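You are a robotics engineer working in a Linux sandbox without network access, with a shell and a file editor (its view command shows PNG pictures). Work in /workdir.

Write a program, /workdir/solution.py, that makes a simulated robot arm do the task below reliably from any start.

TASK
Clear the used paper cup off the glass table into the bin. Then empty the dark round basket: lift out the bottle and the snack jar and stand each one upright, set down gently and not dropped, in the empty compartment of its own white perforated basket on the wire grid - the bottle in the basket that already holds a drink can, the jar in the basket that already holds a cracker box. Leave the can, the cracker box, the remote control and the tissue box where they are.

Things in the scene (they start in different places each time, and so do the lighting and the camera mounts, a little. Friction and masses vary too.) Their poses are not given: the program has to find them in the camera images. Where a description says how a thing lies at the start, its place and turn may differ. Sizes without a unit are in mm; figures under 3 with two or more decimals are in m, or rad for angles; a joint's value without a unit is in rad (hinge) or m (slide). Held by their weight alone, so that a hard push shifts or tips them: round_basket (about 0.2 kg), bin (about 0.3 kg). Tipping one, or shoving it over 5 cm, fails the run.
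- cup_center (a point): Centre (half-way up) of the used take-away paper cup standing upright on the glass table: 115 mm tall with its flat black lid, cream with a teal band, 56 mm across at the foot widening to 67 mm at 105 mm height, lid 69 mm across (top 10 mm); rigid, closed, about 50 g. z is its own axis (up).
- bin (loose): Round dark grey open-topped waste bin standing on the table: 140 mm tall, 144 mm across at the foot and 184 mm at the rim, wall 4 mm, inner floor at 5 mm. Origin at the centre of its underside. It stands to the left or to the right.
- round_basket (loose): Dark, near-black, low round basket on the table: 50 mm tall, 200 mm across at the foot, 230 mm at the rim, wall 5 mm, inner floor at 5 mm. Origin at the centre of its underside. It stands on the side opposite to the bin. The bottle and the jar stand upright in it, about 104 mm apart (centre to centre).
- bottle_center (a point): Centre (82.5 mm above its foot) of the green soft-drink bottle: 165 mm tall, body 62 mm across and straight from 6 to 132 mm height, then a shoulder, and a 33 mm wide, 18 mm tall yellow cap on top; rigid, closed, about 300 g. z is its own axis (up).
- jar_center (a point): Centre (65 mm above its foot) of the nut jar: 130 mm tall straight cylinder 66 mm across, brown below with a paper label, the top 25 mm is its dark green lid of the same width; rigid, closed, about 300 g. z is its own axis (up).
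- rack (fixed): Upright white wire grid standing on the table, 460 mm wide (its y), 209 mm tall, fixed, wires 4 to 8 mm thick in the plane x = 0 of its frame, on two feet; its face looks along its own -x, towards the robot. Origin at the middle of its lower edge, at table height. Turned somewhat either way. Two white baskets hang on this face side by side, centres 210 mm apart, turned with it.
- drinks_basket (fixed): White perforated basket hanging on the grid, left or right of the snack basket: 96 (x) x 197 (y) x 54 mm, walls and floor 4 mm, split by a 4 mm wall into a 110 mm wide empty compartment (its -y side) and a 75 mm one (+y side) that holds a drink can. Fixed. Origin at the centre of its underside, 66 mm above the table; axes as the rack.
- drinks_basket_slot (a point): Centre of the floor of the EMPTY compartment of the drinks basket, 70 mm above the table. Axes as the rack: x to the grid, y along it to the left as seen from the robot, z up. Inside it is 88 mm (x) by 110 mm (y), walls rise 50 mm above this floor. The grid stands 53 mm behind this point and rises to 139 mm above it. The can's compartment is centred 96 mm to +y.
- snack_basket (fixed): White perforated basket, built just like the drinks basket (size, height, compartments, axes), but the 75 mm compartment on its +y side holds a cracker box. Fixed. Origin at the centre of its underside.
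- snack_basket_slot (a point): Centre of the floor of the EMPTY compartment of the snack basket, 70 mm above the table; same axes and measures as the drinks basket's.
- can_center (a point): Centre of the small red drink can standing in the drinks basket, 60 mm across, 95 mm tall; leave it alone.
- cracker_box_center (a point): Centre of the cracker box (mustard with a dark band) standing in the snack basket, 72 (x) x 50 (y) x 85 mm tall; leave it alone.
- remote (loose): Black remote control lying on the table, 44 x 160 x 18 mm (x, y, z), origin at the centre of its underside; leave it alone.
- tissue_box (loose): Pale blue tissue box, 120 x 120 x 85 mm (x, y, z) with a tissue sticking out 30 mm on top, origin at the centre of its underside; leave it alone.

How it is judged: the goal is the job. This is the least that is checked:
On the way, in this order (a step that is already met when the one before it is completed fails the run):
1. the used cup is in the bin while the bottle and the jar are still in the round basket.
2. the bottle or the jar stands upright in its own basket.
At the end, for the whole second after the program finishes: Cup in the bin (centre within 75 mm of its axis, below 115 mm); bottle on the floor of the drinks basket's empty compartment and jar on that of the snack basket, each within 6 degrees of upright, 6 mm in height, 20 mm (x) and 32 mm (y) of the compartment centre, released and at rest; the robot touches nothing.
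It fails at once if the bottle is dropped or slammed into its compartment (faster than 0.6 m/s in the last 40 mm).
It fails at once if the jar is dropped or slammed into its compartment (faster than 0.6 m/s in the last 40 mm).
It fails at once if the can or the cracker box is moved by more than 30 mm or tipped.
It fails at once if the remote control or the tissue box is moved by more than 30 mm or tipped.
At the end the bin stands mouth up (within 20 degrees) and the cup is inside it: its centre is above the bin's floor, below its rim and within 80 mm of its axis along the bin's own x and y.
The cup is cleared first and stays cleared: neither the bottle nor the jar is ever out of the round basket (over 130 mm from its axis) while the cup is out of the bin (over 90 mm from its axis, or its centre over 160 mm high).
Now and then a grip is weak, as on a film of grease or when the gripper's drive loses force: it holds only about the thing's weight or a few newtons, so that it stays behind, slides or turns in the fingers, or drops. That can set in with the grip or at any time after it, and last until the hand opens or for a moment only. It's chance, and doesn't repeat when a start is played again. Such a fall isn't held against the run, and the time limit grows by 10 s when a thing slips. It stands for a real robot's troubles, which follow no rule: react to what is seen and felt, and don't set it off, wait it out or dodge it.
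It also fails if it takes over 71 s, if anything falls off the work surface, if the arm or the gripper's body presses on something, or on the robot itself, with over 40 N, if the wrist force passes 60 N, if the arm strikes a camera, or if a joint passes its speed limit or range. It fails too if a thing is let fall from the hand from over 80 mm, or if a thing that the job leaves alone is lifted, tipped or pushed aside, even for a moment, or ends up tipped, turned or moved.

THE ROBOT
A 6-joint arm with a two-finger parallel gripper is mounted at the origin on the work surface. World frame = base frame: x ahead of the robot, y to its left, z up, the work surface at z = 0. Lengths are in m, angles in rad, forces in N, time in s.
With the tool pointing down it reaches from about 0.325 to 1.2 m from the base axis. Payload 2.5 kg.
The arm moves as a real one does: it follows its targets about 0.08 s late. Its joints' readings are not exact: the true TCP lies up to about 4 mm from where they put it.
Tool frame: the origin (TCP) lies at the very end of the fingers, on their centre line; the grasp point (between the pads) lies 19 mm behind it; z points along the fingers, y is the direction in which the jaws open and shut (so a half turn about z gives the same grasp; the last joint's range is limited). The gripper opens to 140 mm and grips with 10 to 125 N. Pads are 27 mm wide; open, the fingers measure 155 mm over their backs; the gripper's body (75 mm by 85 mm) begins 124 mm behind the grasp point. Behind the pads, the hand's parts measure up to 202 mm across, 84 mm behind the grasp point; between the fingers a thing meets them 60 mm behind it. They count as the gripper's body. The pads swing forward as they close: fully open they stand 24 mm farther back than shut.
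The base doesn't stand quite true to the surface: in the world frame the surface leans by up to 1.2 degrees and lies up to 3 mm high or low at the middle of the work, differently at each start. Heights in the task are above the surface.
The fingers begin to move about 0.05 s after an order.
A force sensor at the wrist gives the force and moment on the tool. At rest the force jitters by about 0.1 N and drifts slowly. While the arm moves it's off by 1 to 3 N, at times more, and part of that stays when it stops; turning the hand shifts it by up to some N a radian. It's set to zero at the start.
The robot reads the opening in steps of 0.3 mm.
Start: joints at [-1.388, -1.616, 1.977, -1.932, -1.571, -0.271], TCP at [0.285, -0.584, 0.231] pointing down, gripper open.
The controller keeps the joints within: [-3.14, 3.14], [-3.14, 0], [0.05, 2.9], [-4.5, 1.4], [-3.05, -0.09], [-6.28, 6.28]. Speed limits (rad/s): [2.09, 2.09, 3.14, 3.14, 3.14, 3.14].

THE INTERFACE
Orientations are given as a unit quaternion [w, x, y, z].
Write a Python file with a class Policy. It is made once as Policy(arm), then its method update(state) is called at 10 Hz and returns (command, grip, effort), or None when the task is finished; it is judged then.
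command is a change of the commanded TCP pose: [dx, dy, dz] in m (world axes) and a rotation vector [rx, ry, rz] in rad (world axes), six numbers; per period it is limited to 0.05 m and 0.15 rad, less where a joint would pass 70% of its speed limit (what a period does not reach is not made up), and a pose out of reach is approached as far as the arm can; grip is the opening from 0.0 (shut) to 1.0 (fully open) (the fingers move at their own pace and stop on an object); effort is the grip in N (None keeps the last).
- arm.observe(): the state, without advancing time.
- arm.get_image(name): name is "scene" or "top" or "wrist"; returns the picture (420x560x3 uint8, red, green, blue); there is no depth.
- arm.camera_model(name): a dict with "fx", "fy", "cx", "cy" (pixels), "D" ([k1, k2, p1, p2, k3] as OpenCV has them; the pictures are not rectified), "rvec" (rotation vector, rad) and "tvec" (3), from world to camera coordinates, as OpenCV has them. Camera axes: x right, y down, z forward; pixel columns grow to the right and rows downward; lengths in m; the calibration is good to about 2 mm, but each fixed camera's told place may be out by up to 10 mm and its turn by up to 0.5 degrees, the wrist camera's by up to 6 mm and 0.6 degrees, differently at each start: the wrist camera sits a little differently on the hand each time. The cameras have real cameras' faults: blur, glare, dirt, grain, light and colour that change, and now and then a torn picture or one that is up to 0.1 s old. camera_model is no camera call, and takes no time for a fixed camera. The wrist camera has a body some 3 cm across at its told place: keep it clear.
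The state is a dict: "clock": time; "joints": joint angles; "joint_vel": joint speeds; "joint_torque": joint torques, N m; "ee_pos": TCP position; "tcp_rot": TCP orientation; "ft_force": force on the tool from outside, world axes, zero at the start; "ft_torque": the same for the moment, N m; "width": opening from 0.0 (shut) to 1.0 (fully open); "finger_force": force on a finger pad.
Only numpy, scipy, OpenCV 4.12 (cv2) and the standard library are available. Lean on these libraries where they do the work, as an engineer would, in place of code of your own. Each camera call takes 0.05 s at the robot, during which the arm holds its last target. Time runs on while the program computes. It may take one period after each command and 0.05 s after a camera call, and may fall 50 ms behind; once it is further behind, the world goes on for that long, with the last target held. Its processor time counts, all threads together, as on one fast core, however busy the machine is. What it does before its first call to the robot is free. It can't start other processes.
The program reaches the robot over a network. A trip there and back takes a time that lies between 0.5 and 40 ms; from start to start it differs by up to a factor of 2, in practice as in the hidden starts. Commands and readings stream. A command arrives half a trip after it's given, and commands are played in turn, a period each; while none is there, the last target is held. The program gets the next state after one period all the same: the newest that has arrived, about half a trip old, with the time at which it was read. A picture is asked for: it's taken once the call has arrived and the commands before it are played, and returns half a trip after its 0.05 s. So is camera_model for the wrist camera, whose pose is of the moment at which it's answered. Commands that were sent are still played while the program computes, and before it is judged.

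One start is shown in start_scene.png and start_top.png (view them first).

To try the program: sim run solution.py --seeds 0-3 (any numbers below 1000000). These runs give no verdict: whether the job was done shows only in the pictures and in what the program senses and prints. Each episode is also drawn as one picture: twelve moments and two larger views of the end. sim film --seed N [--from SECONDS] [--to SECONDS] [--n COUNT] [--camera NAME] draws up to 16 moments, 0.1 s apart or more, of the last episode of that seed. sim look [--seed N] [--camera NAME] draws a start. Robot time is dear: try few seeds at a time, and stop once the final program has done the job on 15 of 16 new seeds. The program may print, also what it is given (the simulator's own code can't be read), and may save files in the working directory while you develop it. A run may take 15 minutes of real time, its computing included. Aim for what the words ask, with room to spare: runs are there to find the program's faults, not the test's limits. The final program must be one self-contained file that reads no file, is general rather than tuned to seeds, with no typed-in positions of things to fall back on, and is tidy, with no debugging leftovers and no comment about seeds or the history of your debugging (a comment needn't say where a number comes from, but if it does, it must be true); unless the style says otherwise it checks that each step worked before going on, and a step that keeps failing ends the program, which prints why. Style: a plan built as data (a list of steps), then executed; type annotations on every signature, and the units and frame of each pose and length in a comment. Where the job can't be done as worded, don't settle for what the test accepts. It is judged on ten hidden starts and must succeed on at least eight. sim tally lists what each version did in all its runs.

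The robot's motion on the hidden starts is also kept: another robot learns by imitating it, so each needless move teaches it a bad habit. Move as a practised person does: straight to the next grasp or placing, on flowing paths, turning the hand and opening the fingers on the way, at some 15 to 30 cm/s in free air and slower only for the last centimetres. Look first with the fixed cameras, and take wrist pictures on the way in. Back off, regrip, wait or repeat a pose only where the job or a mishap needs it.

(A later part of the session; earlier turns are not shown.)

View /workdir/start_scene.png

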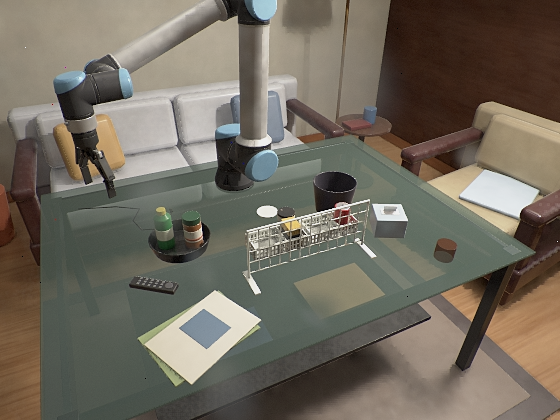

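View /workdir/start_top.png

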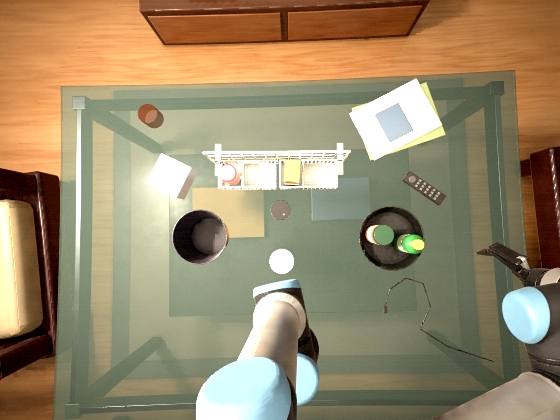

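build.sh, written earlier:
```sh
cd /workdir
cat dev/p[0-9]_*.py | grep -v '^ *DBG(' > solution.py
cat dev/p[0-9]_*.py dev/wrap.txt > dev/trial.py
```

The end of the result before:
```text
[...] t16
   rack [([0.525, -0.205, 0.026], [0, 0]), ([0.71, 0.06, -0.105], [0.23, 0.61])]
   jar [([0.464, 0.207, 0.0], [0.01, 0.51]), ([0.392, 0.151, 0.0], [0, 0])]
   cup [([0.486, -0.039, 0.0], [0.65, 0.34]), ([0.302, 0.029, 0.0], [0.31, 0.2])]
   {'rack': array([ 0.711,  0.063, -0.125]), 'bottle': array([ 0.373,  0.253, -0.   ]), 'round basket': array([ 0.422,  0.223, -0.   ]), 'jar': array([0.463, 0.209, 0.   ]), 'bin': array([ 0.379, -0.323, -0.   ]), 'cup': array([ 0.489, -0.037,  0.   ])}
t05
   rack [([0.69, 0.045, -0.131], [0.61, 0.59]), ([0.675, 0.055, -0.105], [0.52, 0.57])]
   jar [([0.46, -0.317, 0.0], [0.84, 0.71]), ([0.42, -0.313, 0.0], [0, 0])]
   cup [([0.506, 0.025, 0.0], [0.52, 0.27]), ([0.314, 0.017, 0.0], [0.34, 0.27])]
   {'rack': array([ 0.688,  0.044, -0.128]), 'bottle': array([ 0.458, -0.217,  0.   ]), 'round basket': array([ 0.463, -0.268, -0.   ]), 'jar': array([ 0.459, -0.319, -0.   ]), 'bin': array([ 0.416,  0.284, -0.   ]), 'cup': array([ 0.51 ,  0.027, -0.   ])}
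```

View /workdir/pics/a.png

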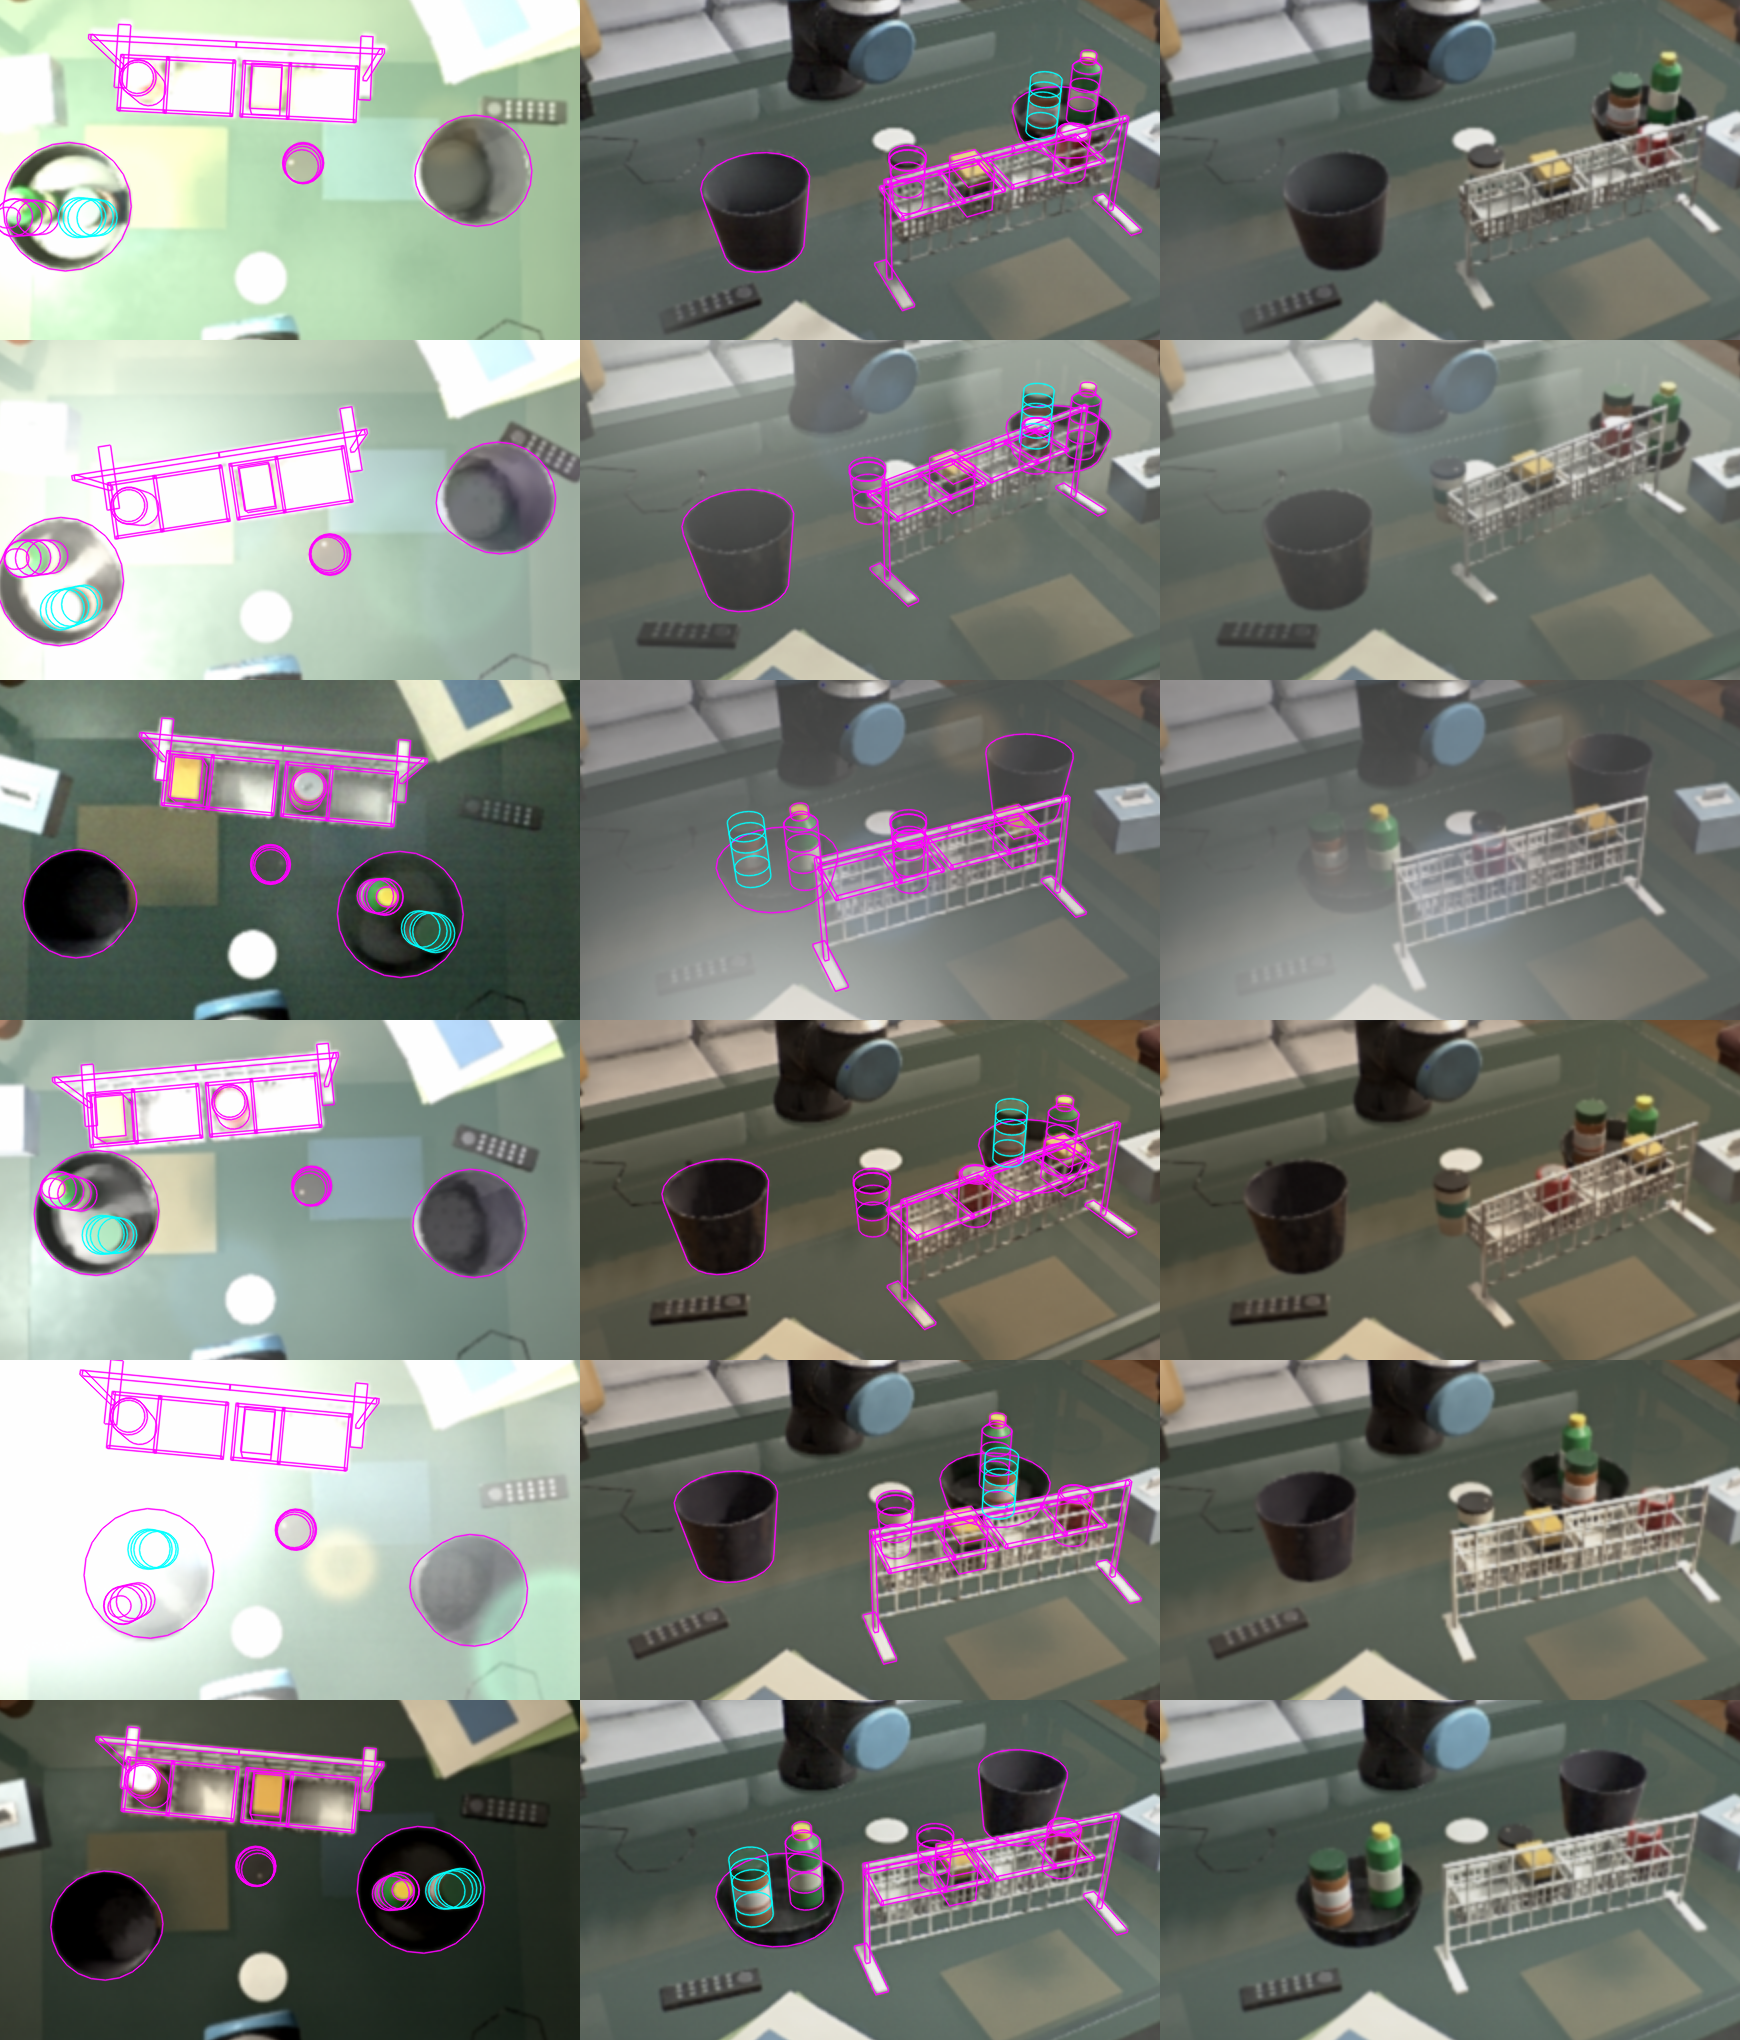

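```bash
cd /workdir; python3 - <<'E'
import sys;sys.path.insert(0,'/workdir/dev');from ed import sub
sub('dev/p4_world.py',
("GOOD_MATCH = 0.37  # least score that counts as seeing a thing\n",'''CHANCE = 0.22  # a score that clutter reaches
GOOD_MATCH = {"top": 0.33, "scene": 0.30, "wrist": 0.37}  # least score that counts as a sighting
'''),
("PAD_LOOK = (-0.001, 0.0, -0.0035)","PAD_LOOK = (0.0, 0.0, -0.0035)"),
("found.score > GOOD_MATCH and found.in_sight","found.score > GOOD_MATCH[view.camera] and found.in_sight"),
("found.score > GOOD_MATCH:","found.score > GOOD_MATCH[view.camera]:"),
("sum(m.score * m.in_sight ** 0.5 for m in matches if m)","sum(max(0.0, m.score - CHANCE) * m.in_sight ** 0.5 for m in matches if m)"),
("least: float = GOOD_MATCH","least: float = 0.06"),
("self.evidence([v], thing, 0.016) > GOOD_MATCH / 2","self.evidence([v], thing) > 0.05"),
("self.evidence(views, thing, 0.016)","self.evidence(views, thing)"),
('''thing: Thing, reach: float) -> float:
        """How well the views, within `reach` (m), bear out that `thing` is there."""''','''thing: Thing) -> float:
        """How well, beyond chance, the views bear out that `thing` is about there."""'''),
("self.pixel_reach(view, thing.centre(), reach))","self.pixel_reach(view, thing.centre(), 0.018))"),
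("self.things[shape], 0.03)","self.things[shape], 0.04 if shape is RACK else 0.025)"))
sub('dev/p6_policy.py',("found.score > GOOD_MATCH and","found.score > GOOD_MATCH[view.camera] and"),
("max(GOOD_MATCH, score","max(GOOD_MATCH[view.camera], score"),("(y - 0.23, y + 0.23), 0.8)","(y - 0.23, y + 0.23), 0.3)"),("WORK_Y, 0.55)","WORK_Y, 0.2)"))
E
export OMP_NUM_THREADS=1 OPENBLAS_NUM_THREADS=1; python3 dev/t_survey.py 'data/[st]??.pkl' > /tmp/sv;  grep -oE "^data/....pkl|FAIL.*|:(rack|bott|roun|jar|bin|cup) \[[^]]*\]|s:rack [^/]{4}" /tmp/sv | tr '\n' ' ' | sed 's/data/\n/g'; echo; python3 - <<'E'
import re,numpy as np
for l in open('/tmp/sv'):
    if l.startswith('    {'):
        P={k:np.array(v.split(','),float)[:2] for k,v in re.findall(r"'([a-z ]+)': array\(\[([^]]*)\]",l)}
        print('%.0f/%.0f'%(np.linalg.norm(P['bottle']-P['jar'])*1e3,np.linalg.norm((P['bottle']+P['jar'])/2-P['round basket'])*1e3),P['cup'].round(2),end=' ')
E
```

```text

/s00.pkl :rack [0.82 0.77] s:rack 0.71 s:rack 0.75 :bott [0.73 0.3  0.  ] :roun [0.77 0.   0.  ] :jar [0.98 0.  ] :bin [0.84 0.46 0.37] :cup [0.65 0.17 0.  ] 
/s01.pkl :rack [0.41 0.12] s:rack 0.50 s:rack 0.37 :bott [0.69 0.14 0.14] :roun [0.68 0.   0.  ] :jar [0.63 0.18 0.18] :bin [0.9  0.38 0.  ] :cup [0.89 0.1  0.01] 
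/s02.pkl :rack [0.69 0.52] s:rack 0.57 s:rack 0.53 :bott [0.76 0.18 0.  ] :roun [0.58 0.07 0.01] :jar [0.74 0.34 0.04] :bin [0.84 0.   0.  ] :cup [0.58 0.13 0.05] 
/s03.pkl :rack [0.66 0.62] s:rack 0.48 s:rack 0.48 :bott [0.73 0.18 0.  ] :roun [0.66 0.3 ] :jar [0.72 0.31] :bin [0.99 0.6  0.  ] :cup [0.63 0.12 0.06] 
/s04.pkl :rack [0.62 0.4 ] s:rack 0.53 s:rack 0.46 :bott [0.88 0.28 0.  ] :roun [0.7 0.  0. ] :jar [1. 0. 0.] :bin [0.8  0.34 0.  ] :cup [0.67 0.09 0.  ] 
/s05.pkl :rack [0.73 0.64] s:rack 0.70 s:rack 0.67 :bott [0.74 0.27 0.  ] :roun [0.63 0.   0.  ] :jar [0.93 0.   0.  ] :bin [0.89 0.49 0.36] :cup [0.78 0.16 0.  ] 
/s06.pkl :rack [0.56 0.5 ] s:rack 0.42 s:rack 0.38 :bott [0.54 0.13 0.  ] :roun [0.6  0.09] :jar [0.72 0.08 0.06] :bin [0.97 0.59 0.  ] :cup [0.42 0.1  0.05] 
/s07.pkl :rack [0.76 0.26] s:rack 0.53 s:rack 0.52 :bott [0.77 0.22 0.  ] :roun [0.78 0.28 0.  ] :jar [0.62 0.04] :bin [0.97 0.   0.  ] :cup [0.57 0.11 0.  ] 
/s08.pkl :rack [0.36 0.  ] s:rack 0.66 s:rack 0.67 :bott [0.54 0.18 0.02] :roun [0.75 0.41 0.  ] :jar [0.82 0.32 0.  ] :bin [0.67 0.31 0.  ] :cup [0.59 0.01 0.  ] 
/s09.pkl :rack [0.61 0.55] s:rack 0.55 s:rack 0.49 :bott [0.91 0.27 0.  ] :roun [0.71 0.   0.  ] :jar [0.99 0.   0.  ] :bin [0.99 0.49 0.41] :cup [0.62 0.15 0.01] 
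/s10.pkl :rack [0.67 0.67] s:rack 0.55 s:rack 0.50 :bott [0.62 0.18 0.11] :roun [0.49 0.05] :jar [0.66 0.19 0.03] :bin [0.93 0.   0.  ] :cup [0.82 0.12 0.  ] 
/s11.pkl :rack [0.37 0.  ] s:rack 0.67 s:rack 0.64 :bott [0.45 0.11 0.  ] :roun [0.29 0.15 0.  ] :jar [0.41 0.05 0.01] :bin [0.81 0.   0.  ] :cup [0.34 0.11 0.04] 
/s12.pkl :rack [0.73 0.61] s:rack 0.73 s:rack 0.76 :bott [0.86 0.34 0.08] :roun [0.72 0.  ] :jar [1.08 0.01 0.  ] :bin [0.85 0.44 0.31] :cup [0.59 0.1  0.  ] 
/s13.pkl :rack [0.81 0.73] s:rack 0.72 s:rack 0.69 :bott [0.82 0.25 0.  ] :roun [0.66 0.   0.  ] :jar [1.03 0.   0.  ] :bin [0.73 0.25 0.  ] :cup [0.47 0.09 0.03] 
/s14.pkl :rack [0.85 0.82] s:rack 0.72 s:rack 0.73 :bott [0.86 0.23 0.  ] :roun [0.73 0.   0.  ] :jar [1.] :bin [0.86 0.39 0.35] :cup [0.73 0.12 0.  ] 
/s15.pkl :rack [0.67 0.54] s:rack 0.68 s:rack 0.68 :bott [0.76 0.26 0.  ] :roun [0.59 0.12 0.1 ] :jar [0.87 0.35 0.  ] :bin [0.9  0.34 0.  ] :cup [0.71 0.12 0.  ] 
/s16.pkl :rack [0.67 0.52] s:rack 0.70 s:rack 0.71 :bott [0.8  0.25 0.  ] :roun [0.61 0.   0.  ] :jar [0.96 0.   0.  ] :bin [0.76 0.31 0.28] :cup [0.58 0.06 0.02] 
/s17.pkl :rack [0.62 0.49] s:rack 0.50 s:rack 0.42 :bott [0.79 0.36 0.14] :roun [0.51] :jar [0.55 0.15 0.  ] :bin [1.05 0.   0.  ] :cup [0.95 0.09 0.02] 
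/s18.pkl :rack [0.39 0.  ] s:rack 0.70 s:rack 0.62 :bott [0.66 0.22 0.04] :roun [0.79 0.29 0.  ] :jar [0.9 0.  0. ] :bin [0.77 0.34 0.  ] :cup [0.76 0.18 0.03] 
/s19.pkl :rack [0.7  0.23] s:rack 0.55 s:rack 0.55 :bott [0.92 0.24 0.  ] :roun [0.79 0.  ] :jar [0.94 0.04 0.  ] :bin [0.98 0.6  0.45] :cup [0.73 0.1  0.03] 
/t00.pkl :rack [0.7  0.54] s:rack 0.54 s:rack 0.51 :bott [0.91 0.27 0.08] :roun [0.79 0.  ] :jar [1.02 0.   0.  ] :bin [0.95 0.45 0.  ] :cup [0.72 0.15 0.03] 
/t01.pkl :rack [0.39 0.27] s:rack 0.57 s:rack 0.47 :bott [0.81 0.31 0.  ] :roun [0.59 0.  ] :jar [1.02 0.   0.  ] :bin [0.91 0.41 0.4 ] :cup [0.64 0.05 0.  ] 
/t02.pkl :rack [0.33 0.18] s:rack 0.45 s:rack 0.33 :bott [0.55 0.08 0.02] :roun [0.46] :jar [0.45 0.31 0.  ] :bin [0.89 0.   0.  ] :cup [0.66 0.17 0.03] 
/t03.pkl :rack [0.56 0.55] s:rack 0.43 s:rack 0.35 :bott [0.62 0.14 0.  ] :roun [0.58 0.   0.  ] :jar [0.52 0.06 0.  ] :bin [0.96 0.56 0.  ] :cup [0.62 0.12 0.  ] 
/t04.pkl :rack [0.6  0.59] s:rack 0.50 s:rack 0.50 :bott [0.75 0.03 0.  ] :roun [0.51 0.  ] :jar [0.57 0.   0.  ] :bin [0.94 0.54 0.  ] :cup [0.6  0.15 0.04] 
/t05.pkl :rack [0.76 0.65] s:rack 0.71 s:rack 0.67 :bott [1.02 0.33 0.  ] :roun [0.74 0.   0.  ] :jar [1.11 0.   0.  ] :bin [0.8  0.33 0.33] :cup [0.46 0.16 0.07] 
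/t06.pkl :rack [0.17 0.  ] s:rack 0.43 s:rack 0.43 :bott [0.66 0.06 0.04] :roun [0.47 0.  ] :jar [0.41 0.28 0.01] :bin [0.87 0.38 0.  ] :cup [0.6 0.2 0. ] 
/t07.pkl :rack [0.56 0.55] s:rack 0.46 s:rack 0.39 :bott [0.67 0.02 0.  ] :roun [0.53 0.  ] :jar [0.55 0.  ] :bin [1.   0.45 0.  ] :cup [0.57 0.07 0.02] 
/t08.pkl :rack [0.65 0.19] s:rack 0.52 s:rack 0.53 :bott [0.93 0.17 0.  ] :roun [0.49] :jar [0.68 0.   0.  ] :bin [0.97 0.   0.  ] :cup [0.49 0.11 0.04] 
/t09.pkl :rack [0.4  0.22] s:rack 0.69 s:rack 0.67 :bott [0.83 0.31 0.1 ] :roun [0.76 0.  ] :jar [1.04 0.39 0.  ] :bin [0.89 0.51 0.38] :cup [0.82 0.09 0.06] 
/t10.pkl :rack [0.76 0.27] s:rack 0.54 s:rack 0.57 :bott [0.87 0.22 0.  ] :roun [0.71] :jar [0.87 0.   0.  ] :bin [0.93 0.   0.  ] :cup [0.55 0.04] 
/t11.pkl :rack [0.65 0.65] s:rack 0.51 s:rack 0.45 :bott [0.85 0.21 0.  ] :roun [0.58 0.19] :jar [0.69 0.  ] :bin [0.93 0.   0.  ] :cup [0.58 0.16 0.  ] 
/t12.pkl :rack [0.74 0.73] s:rack 0.54 s:rack 0.52 :bott [0.85 0.2  0.  ] :roun [0.74 0.28] :jar [0.8  0.04 0.  ] :bin [0.88 0.   0.  ] :cup [0.64 0.09 0.  ] 
/t13.pkl :rack [0.65 0.64] s:rack 0.56 s:rack 0.50 :bott [0.78 0.19 0.  ] :roun [0.61 0.24 0.  ] :jar [0.66 0.23 0.  ] :bin [0.89 0.42 0.  ] :cup [0.73 0.06 0.  ] 
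/t14.pkl :rack [0.4  0.32] s:rack 0.65 s:rack 0.59 :bott [1.05 0.27 0.  ] :roun [0.61 0.  ] :jar [1.08 0.4  0.  ] :bin [0.91 0.4  0.  ] :cup [0.75 0.16 0.  ] 
/t15.pkl :rack [0.55 0.53] s:rack 0.52 s:rack 0.46 :bott [0.71 0.2  0.  ] :roun [0.71 0.  ] :jar [0.85 0.   0.  ] :bin [0.81 0.4  0.  ] :cup [0.57 0.16 0.  ] 
/t16.pkl :rack [0.4 0. ] s:rack 0.66 s:rack 0.65 :bott [0.16 0.   0.  ] :roun [0.25 0.15 0.01] :jar [0.33 0.  ] :bin [0.86 0.   0.  ] :cup [0.63 0.1  0.08] 
/t17.pkl :rack [0.68 0.59] s:rack 0.55 s:rack 0.52 :bott [0.86 0.15 0.  ] :roun [0.55 0.1 ] :jar [0.63 0.05 0.  ] :bin [0.86 0.   0.  ] :cup [0.51 0.16 0.02] 
/t18.pkl :rack [0.23 0.  ] s:rack 0.48 s:rack 0.40 :bott [0.58 0.23 0.07] :roun [0.8 0. ] :jar [1.05 0.   0.  ] :bin [0.93 0.58 0.  ] :cup [0.82 0.16 0.06] 
/t19.pkl :rack [0.2 0. ] s:rack 0.44 s:rack 0.47 :bott [0.51 0.06 0.02] :roun [0.65 0.23 0.23] :jar [0.3  0.18 0.05] :bin [0.9  0.39 0.  ] :cup [0.63 0.12 0.01] 
/t20.pkl :rack [0.58 0.57] s:rack 0.49 s:rack 0.58 :bott [0.49 0.07 0.  ] :roun [0.54 0.21 0.  ] :jar [0.16 0.05 0.  ] :bin [0.83 0.   0.  ] :cup [0.58 0.06 0.  ] 
/t21.pkl :rack [0.55 0.49] s:rack 0.54 s:rack 0.50 :bott [0.88 0.2  0.  ] :roun [0.6  0.13] :jar [0.69 0.   0.  ] :bin [0.96 0.48 0.  ] :cup [0.8  0.15 0.03] 
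/t22.pkl :rack [0.71 0.7 ] s:rack 0.57 s:rack 0.54 :bott [0.72 0.18 0.  ] :roun [0.56 0.19] :jar [0.59 0.29 0.  ] :bin [0.91 0.   0.  ] :cup [0.69 0.16 0.02] 
/t23.pkl :rack [0.75 0.72] s:rack 0.65 s:rack 0.68 :bott [0.85 0.12 0.  ] :roun [0.43] :jar [0.68 0.   0.  ] :bin [0.75 0.21 0.  ] :cup [0.3  0.16 0.  ] 
102/3 [0.54 0.04] 106/5 [ 0.54 -0.1 ] 104/3 [ 0.54 -0.04] 103/4 [0.54 0.06] 105/3 [ 0.49 -0.04] 105/7 [0.5  0.02] 108/3 [ 0.53 -0.04] 107/4 [ 0.46 -0.07] 106/4 [ 0.49 -0.  ] 104/1 [ 0.55 -0.01] 105/3 [ 0.5  -0.15] 103/9 [0.5  0.05] 106/2 [0.54 0.07] 107/3 [0.46 0.04] 102/1 [0.53 0.02] 102/4 [0.45 0.1 ] 108/4 [ 0.48 -0.1 ] 107/4 [ 0.4 -0.2] 105/2 [0.52 0.09] 101/4 [ 0.49 -0.07] 105/6 [ 0.5  -0.09] 102/2 [0.54 0.09] 106/6 [ 0.52 -0.08] 104/8 [ 0.51 -0.06] 104/0 [0.5  0.15] 102/5 [0.51 0.03] 103/6 [ 0.52 -0.03] 104/3 [ 0.45 -0.07] 107/5 [ 0.41 -0.06] 104/3 [ 0.51 -0.09] 104/3 [0.43 0.09] 105/5 [0.51 0.1 ] 109/2 [0.4  0.14] 104/4 [ 0.5  -0.04] 105/4 [ 0.5  -0.01] 106/3 [0.52 0.13] 105/11 [ 0.49 -0.04] 103/5 [ 0.43 -0.08] 105/2 [ 0.53 -0.02] 107/1 [ 0.42 -0.08] 107/5 [ 0.42 -0.12] 105/6 [0.44 0.09] 107/5 [ 0.54 -0.08] 105/3 [0.48 0.  ]
```

```bash
cd /workdir; sh dev/build.sh; wc -l solution.py; awk 'length>100{print FNR": "length}' solution.py | tr '\n' ' '; python3 - <<'E'
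import ast,re
s=open('solution.py').read();t=ast.parse(s)
for f in ast.walk(t):
    if isinstance(f,ast.FunctionDef):
        if f.returns is None or any(a.annotation is None and a.arg!='self' for a in f.args.args): print('unannotated',f.name)
        if len(re.findall(r'\b'+f.name+r'\b',s))<2: print('unused',f.name)
for n in set(re.findall(r'\b[A-Z][A-Z_]{2,}\b',s)):
    if len(re.findall(r'\b'+n+r'\b',s))<2: print('once',n,end='; ')
E
sed -n '/-- world$/,/def adjust/p;/def template(self/,/def sight_pads/p;/def survey(self, views/,$p' solution.py
```

```text
1325 solution.py
384: 102 495: 101 500: 101 543: 104 605: 106 610: 101 642: 101 662: 102 720: 105 721: 105 735: 104 783: 101 1150: 101 1181: 101 1215: 101 1269: 104 1283: 102 1285: 102 unused update
once INTER_NEAREST; once BORDER_REFLECT; once MORPH_ELLIPSE; once MORPH_TOPHAT; # ------------------------------------------------------------------------------------------- world

class StepFailed(Exception):
    """A step did not have its effect; the message says why."""


@dataclass(eq=False)
class Thing:
    """A thing at rest. One that has been moved is a new Thing."""
    shape: Shape
    place: Array  # x, y (m) and yaw (rad) of its own frame, table frame
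    level: float = 0.0  # m: height of its own origin, table frame
    pitch: float = 0.0  # rad from upright, towards its yaw

    def pose(self) -> Array:
        """Own to table frame."""
        return make_pose(self.foot(), self.place[2], self.pitch)

    def foot(self) -> Array:
        """Its own origin (m, table frame)."""
        return np.r_[self.place[:2], self.level]

    def centre(self) -> Array:
        """Half-way along its axis (m, table frame)."""
        return transform(self.pose(), [0, 0, self.shape.height / 2])


def fallen(shape: Shape, x: float, y: float, yaw: float, pitch: float) -> Thing:
    """The thing whose centre is over x, y (m, table frame) and whose lower end is on the table."""
    back = shape.height / 2 * np.sin(pitch)
    level = shape.radius * np.sin(pitch) + shape.height * max(0.0, -np.cos(pitch))
    return Thing(shape, np.array([x - back * np.cos(yaw), y - back * np.sin(yaw), yaw]), level, pitch)


@dataclass
class Sighting:
    """A point of a thing, or of the hand (thing is None), and its pixel in a view."""
    view: View
    thing: Thing | None
    point: Array  # m from the thing's own origin, in its axes before the yaw; else tool frame
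    pixel: Array
    weight: Array  # 2x2, per pixel


CHANCE = 0.22  # a score that clutter reaches
GOOD_MATCH = {"top": 0.33, "scene": 0.30, "wrist": 0.37}  # least score that counts as a sighting
MOUNT_SIGMA = np.repeat([[0.005, 0.004], [0.005, 0.004], [0.003, 0.005]], 3, axis=1)  # m, rad
TABLE_SIGMA = np.array([0.010, 0.010, 0.003])  # lean about x and y (rad), lift (m)
TABLE_MIDDLE = np.array([0.55, 0.0, 0.0])  # m, world: the point about which the lean is counted
LAG, LAG_SIGMA = -0.003, 0.02  # s by which a wrist picture is older than the state before it
PAD_LOOK = (0.0, 0.0, -0.0035)  # m, tool frame: the pads as pictured, from their nominal place
WORK_X, WORK_Y = (0.23, 0.92), (-0.575, 0.575)  # m, table frame: where things are looked for


def nudge(twist: Array) -> Array:
    """The pose of a small shift (m) and turn (rad), six numbers."""
    pose = np.eye(4)
    pose[:3, :3], pose[:3, 3] = cv2.Rodrigues(twist[3:])[0], twist[:3]
    return pose


class World:
    """The best estimate of where everything is, and the sightings that it rests on."""

    def __init__(self) -> None:
        self.things: dict[Shape, Thing] = {}  # what stands or lies about now
        self.sightings: list[Sighting] = []
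        self.mounts = np.zeros((3, 6))  # each camera's error: m and rad, camera frame
        self.lean = np.zeros(3)  # as TABLE_SIGMA
        self.lags: dict[View, float] = {}  # s, beyond LAG
        self.drinks_side = 1  # sign of the drinks basket's y in the rack frame

    def table(self) -> Array:
        """Pose, table to world."""
        pose = nudge(np.array([0, 0, self.lean[2], *self.lean[:2], 0]))
        pose[2, 3] -= pose[2, :3] @ TABLE_MIDDLE
        return pose

    def from_table(self, view: View) -> Array:
        """Pose, table to the view's camera."""
        error = self.mounts[CAMERAS.index(view.camera)]
        age = LAG + self.lags.get(view, 0.0)
        return nudge(error - age * view.sweep) @ view.told @ self.table()

    def from_tool(self, view: View) -> Array:
        """Pose, tool to the view's camera."""
        return nudge(self.mounts[CAMERAS.index(view.camera)]) @ view.told @ view.tool

    def in_rack(self, point: Array, side: int) -> Array:
        """A `point` (m from the white basket's centre on that side) in the table frame."""
        return transform(self.things[RACK].pose(), point + [0, side * HANGER_Y, 0])

    def slot(self, shape: Shape) -> Array:
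        """Where the foot of the bottle or of the jar belongs (m, table frame)."""
        return self.in_rack(SLOT, self.drinks_side if shape is BOTTLE else -self.drinks_side)

    def is_home(self, shape: Shape) -> bool:
        """Whether the cup, the bottle or the jar is known to be where it belongs."""
        thing = self.things.get(shape)
        if thing is None:
            return False
        if shape is CUP:
            return bool(np.hypot(*(thing.centre() - self.things[BIN].foot())[:2]) < 0.06)
        x, y, z = (thing.foot() - self.slot(shape)) @ self.things[RACK].pose()[:3, :3]
        return bool(thing.pitch == 0 and abs(x) < 0.018 and abs(y) < 0.030 and abs(z) < 0.005)

    def stock(self) -> list[Thing]:
        """The can and the cracker box."""
        yaw = self.things[RACK].place[2]
        return [Thing(shape, np.r_[self.in_rack(STOCK, side)[:2], yaw], STOCK[2])
                for shape, side in ((CAN, self.drinks_side), (CRACKERS, -self.drinks_side))]

    def everything(self) -> list[Thing]:
        """All known things that are not in the hand."""
        return [*self.things.values(), *(self.stock() if RACK in self.things else [])]

    def adjust(self) -> None:
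    def template(self, view: View, thing: Thing, carried: Sequence[Solid] = (),
                 focus: Solid | None = None) -> Template | None:
        """`thing` among the other things and the hand, with `carried` (tool frame) in it."""
        camera = self.from_table(view)
        pose = camera @ thing.pose()
        middle = transform(camera, thing.centre())
        covers = moved([*hand_solids(view.opening), *carried], self.from_tool(view))
        backdrop = []
        for other in self.everything():
            spot = transform(camera, other.centre())
            apart = np.linalg.norm(spot / np.linalg.norm(spot) - middle / np.linalg.norm(middle))
            if other.shape is thing.shape or apart > sum(
                    np.hypot(t.shape.radius, t.shape.height / 2) / np.linalg.norm(p)
                    for t, p in ((thing, middle), (other, spot))):
                continue
            solids = moved(other.shape.solids, camera @ other.pose())
            around = np.hypot(*(other.place - thing.centre())[:2]) < other.shape.radius
            if other.shape in (BIN, BASKET) and around:
                backdrop += solids
            elif thing.shape in (RACK, BASKET) and other.shape is not BIN:
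                covers += solids
            else:
                covers += [s for s in solids if distance(s) < np.linalg.norm(middle)]
        return draw(view, moved(thing.shape.solids, pose), covers, backdrop,
                    moved([focus], pose)[0] if focus else None)

    def pixel_reach(self, view: View, point: Array, reach: float) -> int:
        """A length `reach` (m) at `point` (m, table frame), in pixels."""
        return int(reach * view.matrix[0, 0] / max(transform(self.from_table(view), point)[2], 0.1)) + 2

    def record(self, view: View, thing: Thing, point: Array, found: Match) -> None:
        """Keep the sighting of a `point` (m, the thing's own frame)."""
        pixel = project(view, transform(self.from_table(view) @ thing.pose(), point)) + found.shift
        sigma = 0.6 / np.sqrt(found.in_sight)  # pixels
        point = transform(make_pose([0, 0, 0], 0, thing.pitch), point)
        self.sightings.append(Sighting(view, thing, point, pixel, found.firmness / sigma))

    def sight(self, view: View, thing: Thing, reach: float, carried: Sequence[Solid] = ()) -> bool:
        """Look for `thing` within `reach` (m) of its place; keep and tell whether it is seen."""
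        parts = [(np.array([0, 0, 0.8 * thing.shape.height]), None)]
        if thing.shape is RACK:  # its two halves, which fix its yaw and its distance
            parts = [(np.array([-0.03, s * 0.13, WALL_TOP]),
                      block((-0.11, 0.02), (0, s * 0.25), (0, GRID_TOP), WHITE)) for s in (-1, 1)]
        seen = False
        for point, focus in parts:
            found = match(view, self.template(view, thing, carried, focus),
                          self.pixel_reach(view, transform(thing.pose(), point), reach))
            if found and found.score > GOOD_MATCH[view.camera] and found.in_sight > 0.2:
                self.record(view, thing, point, found)
                seen = True
        return seen

    def sight_pads(self, view: View) -> None:
    def survey(self, views: Sequence[View]) -> None:
        """Find everything in the fixed cameras' views."""
        def upright(shape: Shape, level: float = 0.0) -> Thing:
            return Thing(shape, np.zeros(3), level)

        def apart(thing: Thing, other: Shape) -> float:  # m between their axes
            return float(np.hypot(*(thing.place - self.things[other].place)[:2]))

        def search(model: Thing, xs: Sequence[float], ys: Sequence[float], count: int,
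                   allowed: Callable[[Thing], bool]) -> None:
            options = [t for _, t in self.candidates(views, model, xs, ys, count) if allowed(t)]
            self.choose(views, model.shape, options[:3])

        def fix(*shapes: Shape) -> None:
            for view, shape in product(views, shapes):
                self.sight(view, self.things[shape], 0.04 if shape is RACK else 0.025)
            if self.sightings:
                self.adjust()

        self.things.clear()
        self.sightings.clear()
        self.choose(views, RACK, self.rack_candidates(views))
        fix(RACK)
        self.tell_baskets_apart(views)
        before = WORK_X[0], self.things[RACK].place[0] - 0.035  # on the robot's side of the rack
        search(upright(BOTTLE, FLOOR), before, WORK_Y, 3, lambda t: True)
        x, y, _ = self.things[BOTTLE].place
        near = (x - 0.13, x + 0.13), (y - 0.13, y + 0.13)
        search(upright(BASKET), *near, 3, lambda t: apart(t, BOTTLE) < 0.09)
        search(upright(JAR, FLOOR), *near, 8,
               lambda t: abs(apart(t, BOTTLE) - PAIR_GAP) < 0.03 and apart(t, BASKET) < 0.09)
        search(upright(BIN), before, WORK_Y, 6, lambda t: apart(t, BASKET) > 0.2)
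        fix(BOTTLE, JAR, BASKET, BIN)
        rack = np.linalg.inv(self.things[RACK].pose())
        search(upright(CUP), before, WORK_Y, 14, lambda t: apart(t, BASKET) > 0.13
               and apart(t, BIN) > 0.11 and transform(rack, t.centre())[0] < -0.115)
        fix(CUP)

    def find_stray(self, views: Sequence[View], shape: Shape, xs: Sequence[float],
                   ys: Sequence[float], least: float) -> None:
        """Find a thing that got away, standing or lying, in an area (m, table frame)."""
        others = [t for t in self.everything() if t.shape not in (shape, RACK, BIN, BASKET)]
        models = [Thing(shape, np.zeros(3))] + [
            fallen(shape, 0, 0, yaw, np.pi / 2) for yaw in np.radians(np.arange(-180, 180, 20))]
        found = [pair for model in models for pair in self.candidates(views, model, xs, ys, 3)
                 if all(np.hypot(*(pair[1].centre() - t.centre())[:2]) > 0.055 for t in others)]
        options = [thing for _, thing in sorted(found, key=lambda pair: -pair[0])[:8]]
        options += [Thing(shape, np.r_[self.slot(s)[:2], 0], SLOT[2]) for s in (BOTTLE, JAR)]
        self.choose(views, shape, options, least)
        thing = self.things[shape]
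        if thing.pitch:  # it may lean on something
            clear = [v for v in views if self.evidence([v], thing) > 0.05]
            best = climb(lambda x: sum(agreement(v, self.template(v, fallen(shape, *x))) for v in clear),
                         [*thing.centre()[:2], thing.place[2], thing.pitch], [0.005, 0.005, 0.15, -0.15])
            self.things[shape] = fallen(shape, *best)
        else:
            for view in views:
                self.sight(view, thing, 0.016)
            self.adjust()


# ------------------------------------------------------------------------------------------ motion

PERIOD = 0.1  # s
TRAVEL, APPROACH, CREEP = 0.27, 0.15, 0.014  # m/s: free air, last centimetres, feeling for a floor
TURN_RATE = 1.1  # rad/s
MARGIN = 0.03  # m of room that a route keeps
BASE_POST = np.array([0.0, 0.0, 0.225, 2.0])  # as in posts(): keeps routes out of the arm's inner limit


def posts(things: Iterable[Thing]) -> Array:
    """Upright cylinders that enclose `things`: rows of x, y, radius and top (m, table frame)."""
    rows = []
    for thing in things:
        shape = thing.shape
        if shape is RACK:
            parts = [(0, y, GRID_TOP, 0.005) for y in np.linspace(-GRID_Y, GRID_Y, 24)]
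            parts += [(SLOT[0], y, WALL_TOP, 0.053) for y in np.linspace(-0.165, 0.165, 12)]
            rows += [(*transform(thing.pose(), p[:3])[:2], p[3], p[2]) for p in parts]
        elif shape is BASKET:  # only its wall
            rows += [(*(thing.place[:2] + 0.106 * np.array([np.cos(a), np.sin(a)])), 0.011,
                      shape.height) for a in np.linspace(0, 2 * np.pi, 36, endpoint=False)]
        elif shape is CRACKERS:
            rows += [(x, y, 0.028, z) for x, y, z in transform(
                thing.pose(), [(-0.015, 0, shape.height), (0.015, 0, shape.height)])]
        else:
            rows += [(x, y, shape.radius, z + shape.radius * abs(np.sin(thing.pitch))) for x, y, z
                     in transform(thing.pose(), np.outer([0.1, 0.5, 1], [0, 0, shape.height]))]
    return np.array(rows)


def gaps(points: Array, obstacles: Array, radius: float = 0.0) -> Array:
    """Room (m) between level discs at `points` (m) and each of the posts `obstacles`."""
    beside = np.linalg.norm(points[..., None, :2] - obstacles[:, :2], axis=-1) - obstacles[:, 2]
    return np.maximum(beside - radius, points[..., None, 2] - obstacles[:, 3])


def route(start: Array, goal: Array, discs: Sequence[tuple[float, float]],
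          obstacles: Array) -> list[Array]:
    """The waypoints, two at most, that the shortest clear way from `start` to `goal` needs.

    All in m, table frame. `discs` are what moves: radius and height above the TCP. Where the
    start or the goal has less room than MARGIN, that much is enough.
    """
    def room(points: Array) -> Array:
        return np.min([gaps(points + [0, 0, rise], obstacles, radius) for radius, rise in discs],
                      axis=(0, 1))

    needed = np.minimum(MARGIN, room(np.array([start, goal])) - 0.004)
    across = np.cross(goal - start, [0, 0, 1])
    across /= np.linalg.norm(across) + 1e-9
    ceiling = max(start[2], goal[2])
    shares = [(0,), (0.2,), (0.4,), (0.6,), (0.75,), (0.9,), (1,), (0.2, 0.8), (0, 0.85)]
    ways = [[np.r_[(start + share * (goal - start) + side * across)[:2], ceiling + rise]
             for share in along]
< truncated lines 288-543 >
...ort
        if self.load and not self.spans(self.load.shape):
            hand = self.motion.sent.copy()
            hand[2] = max(hand[2], self.state["ee_pos"][2] + 0.005)  # keep off what has fallen
            self.motion.halt(hand)
            self.load = None
            raise StepFailed("it slipped out of the fingers")
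        if self.load and not self.committed and not self.grips_well():
            self.motion.level_off()
            raise StepFailed("the grip has gone weak")

    def stop(self) -> None:
        """Stay where the TCP now is, which takes the pressure off a contact."""
        self.motion.halt(np.r_[self.state["ee_pos"], self.motion.sent[3:]])

    def glide(self, goal: Array, speed: float, short: float = 0.0) -> Action:
        """Lead the hand to `goal` at `speed` (m/s), or to within `short` (s) of it."""
        left = np.inf
        while left > short + 1e-6:
            left = self.motion.advance(goal, speed)
            yield from self.tick()
            if np.linalg.norm(self.push()) > BUMP:
                self.stop()
                yield from self.work_fingers(self.opening)
                raise StepFailed("the hand ran into something")

    def rise_to(self, height: float) -> Action:
        """Lead the TCP straight up to `height` (m, table frame), if it is lower."""
        lead = self.motion.lead
        goal = np.r_[lead[:2], transform(self.world.table(), [*lead[:2], height])[2], lead[3:]]
        if goal[2] > lead[2]:
            yield from self.glide(goal, 0.8 * TRAVEL)

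    def settle(self) -> Action:
        """Let the commands catch up with the lead."""
        while not self.motion.at_rest():
            yield from self.tick()

    def work_fingers(self, opening: float) -> Action:
        """Order an opening (m) and wait until the fingers are there or have stopped."""
        self.opening = opening
        yield from self.tick()
        for _ in range(8):
            before = self.width()
            yield from self.tick()
            if abs(self.width() - opening) < 0.003 or abs(self.width() - before) < 0.001:
                break
            if self.width() > opening and self.grips_well():
                break
        self.forces = deque([self.forces[-1]], maxlen=self.forces.maxlen)

    def travel(self, goal: Array, short: float = 0.0, skip: Shape | None = None) -> Action:
        """Lead the hand around all things but `skip` to within `short` (s) of `goal`."""
        table, start = self.world.table(), self.motion.lead
        discs = [(max(self.opening, self.width()) / 2 + 0.01, 0.005), (0.09, 0.07)]
        if self.load:
            discs.append((self.load.shape.radius, -self.load.pose()[2, 3]))
        way = route(*transform(np.linalg.inv(table), [start[:3], goal[:3]]), discs,
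                    np.vstack([self.obstacles(skip), BASE_POST]))
        stops = np.array([start[:3], *(transform(table, via) for via in way), goal[:3]])
        lengths = np.cumsum(np.linalg.norm(np.diff(stops, axis=0), axis=1)) + 1e-9
        for stop, length in zip(stops[1:-1], lengths):
            turn = start[3:] + (goal[3:] - start[3:]) * length / lengths[-1]
            yield from self.glide(np.r_[stop, turn], TRAVEL)
        yield from self.glide(goal, TRAVEL, short)

    # Handling

    def approach(self, load: Load, thing: Thing, hover: float, also: Shape) -> Action:
        """Come in at `hover` (m) above the grasp, and aim with two wrist pictures on the way."""
        shape = thing.shape
        self.opening = 2 * shape.radius + 0.036
        yield from self.travel(self.hand_for(load, thing, hover), 0.1, shape)
        seen = self.glance(shape, also)[0]
        yield from self.glide(self.hand_for(load, thing, hover), TRAVEL)
        yield from self.glide(self.hand_for(load, thing, 0.075), APPROACH)
        if not self.glance(shape)[0] and not seen:
            self.motion.halt(self.motion.sent)
            raise StepFailed(f"the {shape.name} is not where it was seen")
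        yield from self.glide(self.hand_for(load, thing, 0.015), APPROACH)

    def take(self, load: Load, thing: Thing, height: float) -> Action:
        """Close on `thing` and lift its foot to `height` (m, table frame)."""
        yield from self.glide(self.hand_for(load, thing), APPROACH / 2)
        for _ in range(3):  # the fingers set off as the hand comes to rest
            yield from self.tick()
        self.effort = FIRM_EFFORT if thing.pitch else EFFORT
        yield from self.work_fingers(2 * thing.shape.radius - SQUEEZE)
        if not self.spans(thing.shape):
            raise StepFailed(f"the fingers closed to {self.width() * 1000:.0f} mm")
        self.load, self.source = load, self.world.things.pop(thing.shape)
        self.committed = False
        yield from self.glide(self.hand_for(load, thing, 0.02), APPROACH)
        yield from self.glide(self.hand_for(load, thing, max(height - thing.level, 0.12)), TRAVEL)

    def lower(self, target: Thing) -> Action:
        """Bring the load down as `target` until the floor bears it, and open the fingers."""
        self.committed = True
        for rise, speed in ((0.06, TRAVEL), (0.02, APPROACH), (0.006, APPROACH / 2)):
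            goal = self.hand_for(self.load, target, rise)
            if self.motion.lead[2] > goal[2] + speed * PERIOD / 2:
                yield from self.glide(goal, speed)
        # A weak grip passes on no push, so the descent also ends a little below the floor.
        deepest = self.hand_for(self.load, target, -0.012 if self.grips_well() else -0.004)
        while self.push()[2] < TOUCH and self.state["ee_pos"][2] > deepest[2] + 0.001:
            self.motion.advance(deepest, CREEP)
            yield from self.tick()
        self.stop()
        self.load, self.world.things[target.shape] = None, target
        yield from self.work_fingers(2 * target.shape.radius + 0.022)

    def deliver(self, into: Shape, foot: Callable[[], Array], rim: float, yaw: float) -> Action:
        """Stand the load at `foot` (m, table frame) inside `into`, whose `rim` (m) it must clear."""
        shape = self.load.shape

        def target() -> Thing:
            return Thing(shape, np.r_[foot()[:2], yaw], foot()[2])

        hover = rim + HOVER - foot()[2]
        yield from self.travel(self.hand_for(self.load, target(), hover), 0.2)
        self.committed = True
        self.glance(into)
        yield from self.glide(self.hand_for(self.load, target(), hover), TRAVEL)
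        yield from self.glide(self.hand_for(self.load, target(), hover - 0.03), APPROACH)
        self.glance(into)
        yield from self.lower(target())
        yield from self.rise_to(max(foot()[2] + shape.height, rim) + MARGIN)
        if not (self.glance(shape)[0] and self.world.is_home(shape)):
            raise StepFailed(f"the {shape.name} does not stand where it was put")
        self.finished.add(shape)

    # Steps of the plan

    def survey(self, shape: Shape) -> Action:
        """Find everything with the fixed cameras, and the wrist camera's seat on the hand."""
        self.world.survey([self.look("top", 3), self.look("scene", 2)])
        self.world.sight_pads(self.look())
        self.world.adjust()
        self.finished.add(shape)
        yield from ()

    def pick(self, shape: Shape) -> Action:
        """Grasp a standing thing from above, at a yaw with room that needs little turning."""
        thing, load, obstacles = self.world.things[shape], planned_load(shape), self.obstacles(shape)
        now, then = self.motion.lead[3], self.world.things[RACK].place[2]

        def cost(yaw: float) -> float:
            room = self.room(load, replace(thing, place=np.r_[thing.place[:2], yaw]), obstacles)
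            return (yaw - now) ** 2 + 2 * (yaw - then) ** 2 + 300 * max(0.0, 0.025 - room)

        thing.place[2] = now
        if np.linalg.norm(self.hand_for(load, thing) - self.motion.lead) > 0.025:  # else a regrip
            top = max(thing.level + shape.height, BIN.height)
            if np.hypot(*(self.motion.lead[:2] - thing.place[:2])) < 0.1:  # after a mishap
                yield from self.rise_to(top + MARGIN)
            thing.place[2] = min(then + np.radians(np.arange(-90, 91, 10)), key=cost)
            hover = top + HOVER - 0.01 - (thing.level + shape.grip_height + load.z)
            yield from self.approach(load, thing, hover, RACK if shape is CUP else BASKET)
        yield from self.take(load, thing, CARRY)

    def put_in_bin(self, _: Shape) -> Action:
        """Stand the load on the bin's floor."""
        yield from self.deliver(BIN, lambda: self.world.things[BIN].foot() + [0, 0, FLOOR],
                                BIN.height, self.motion.lead[3])

    def put_in_slot(self, shape: Shape) -> Action:
        """Stand the load in the empty compartment of its own basket, the jaws along the grid."""
        yield from self.deliver(RACK, lambda: self.world.slot(shape), WALL_TOP,
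                                self.world.things[RACK].place[2])

    # Steps after a mishap

    def let_go(self, shape: Shape) -> Action:
        """Set down whatever is still held, at the nearest safe place, and open the fingers."""
        if self.load is None:
            yield from self.settle()
            yield from self.work_fingers(max(self.width(), 2 * shape.radius + 0.022))
            self.motion = Motion(np.r_[self.state["ee_pos"], self.motion.sent[3:]])  # as it truly is
            return
        self.committed = True
        self.glance()
        lead = self.motion.lead
        spot = min([self.source.foot(), *self.free_spots(shape, 0.06)[:1]],
                   key=lambda foot: np.hypot(*(foot - lead[:3])[:2]))
        target = Thing(shape, np.r_[spot[:2], lead[3]], spot[2])
        if self.source.pitch:
            target = replace(self.source)
        rise = lead[2] - self.hand_for(self.load, target)[2]
        if np.linalg.norm(self.hand_for(self.load, target, rise) - lead) > 0.025:
            yield from self.rise_to(lead[2] - rise - target.level + WALL_TOP + MARGIN)
            rise = self.motion.lead[2] - self.hand_for(self.load, target)[2]
            yield from self.travel(self.hand_for(self.load, target, rise))
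        if rise > 0.09:
            yield from self.glide(self.hand_for(self.load, target, 0.065), TRAVEL)
            self.glance()
        yield from self.lower(target)

    def find(self, shape: Shape) -> Action:
        """Find the thing again: where it should be, else round about, else on the whole table."""
        world = self.world
        expected = world.things.get(shape) or self.source
        world.things[shape] = replace(expected)
        beneath = np.hypot(*(expected.place - self.motion.lead[:3])[:2]) < 0.06
        if beneath and not expected.pitch and self.glance(shape)[0]:
            if world.is_home(shape):
                yield from self.rise_to(world.things[shape].level + BOTTLE.height + MARGIN)
        else:
            yield from self.rise_to(OVERHEAD)
            self.opening = FULL_OPENING
            yield from self.glide(self.motion.lead * [1, 1, 1, 1, 0], TRAVEL)
            yield from self.settle()
            x, y = self.motion.lead[:2]
            try:
                world.find_stray([self.look(camera, 2) for camera in CAMERAS], shape,
                                 (x - 0.23, x + 0.23), (y - 0.23, y + 0.23), 0.3)
            except StepFailed:  # the arm may hide it
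                yield from self.travel(np.r_[self.parked[:2], OVERHEAD, self.parked[3:]])
                yield from self.settle()
                world.find_stray([self.look("top", 3), self.look("scene", 2)], shape, WORK_X,
                                 WORK_Y, 0.2)
        if world.is_home(shape):
            self.finished.add(shape)

    def stand_up(self, shape: Shape) -> Action:
        """Take a lying thing at a slant and stand it on the table.

        If the slanted hand has no room or reach there, first lay the thing down where it has.
        """
        obstacles = self.obstacles(shape)

        def suits(load: Load, thing: Thing, room: float) -> bool:
            return within_reach(self.hand_for(load, thing)) and self.room(load, thing, obstacles) > room

        while self.world.things[shape].pitch:
            thing = self.world.things[shape]
            thing.place[2] = wrap(thing.place[2])
            slanted = planned_load(shape, thing.pitch - SLANT)
            holds = [slanted] + [planned_load(shape, thing.pitch - lean, shape.grip_height - at)
                                 for lean in (0.0, -0.5, 0.5)
                                 for at in (shape.height / 2, 0.03, shape.grip_height)]
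            load = next((hold for room in (0.005, -0.008) for hold in holds
                         if suits(hold, thing, room)), None)
            if load is None:
                raise StepFailed(f"the {shape.name} lies where the hand cannot get at it")
            pitch = 0.0 if load is slanted else np.pi / 2
            yaws = sorted(np.radians(np.arange(-180, 180, 30)), key=lambda a: abs(a - thing.place[2]))
            targets = (fallen(shape, x, y, yaw, pitch)
                       for x, y, _ in self.free_spots(shape, 0.11 if pitch else 0.08) for yaw in yaws)
            target = next((t for t in targets if suits(load, t, 0.02)
                           and suits(planned_load(shape, SLANT), t, 0.02)), None)
            if target is None:
                raise StepFailed(f"there is no room to set the {shape.name} down")
            yield from self.rise_to(OVERHEAD)
            yield from self.approach(load, thing, OVERHEAD - thing.level, BASKET)
            yield from self.take(load, thing, OVERHEAD)
            yield from self.glide(self.hand_for(self.load, target, OVERHEAD - 0.03), TRAVEL)
            self.glance()
            yield from self.glide(self.hand_for(self.load, target, 0.065), TRAVEL)
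            yield from self.lower(target)
            yield from self.rise_to(target.level + shape.height + HOVER)
            yield from self.glide(self.motion.lead * [1, 1, 1, 1, 0], TRAVEL)
            if not self.glance(shape)[0]:
                raise StepFailed(f"the {shape.name} did not stay as it was set down")


@dataclass(frozen=True)
class Step:
    """One line of the plan: an action of the policy and the thing it is done to."""
    title: str  # {} stands for the thing's name
    action: Callable[[Policy, Shape], Action]
    shape: Shape | None = None


PLAN = [
    Step("find the {} and the things before it", Policy.survey, RACK),
    Step("pick up the {}", Policy.pick, CUP),
    Step("put the {} in the bin", Policy.put_in_bin, CUP),
    Step("pick up the {}", Policy.pick, BOTTLE),
    Step("stand the {} beside the can", Policy.put_in_slot, BOTTLE),
    Step("pick up the {}", Policy.pick, JAR),
    Step("stand the {} beside the cracker box", Policy.put_in_slot, JAR),
]

REMEDY = [
    Step("let go of the {}", Policy.let_go),
    Step("find the {} again", Policy.find),
    Step("stand the {} up", Policy.stand_up),
]
```

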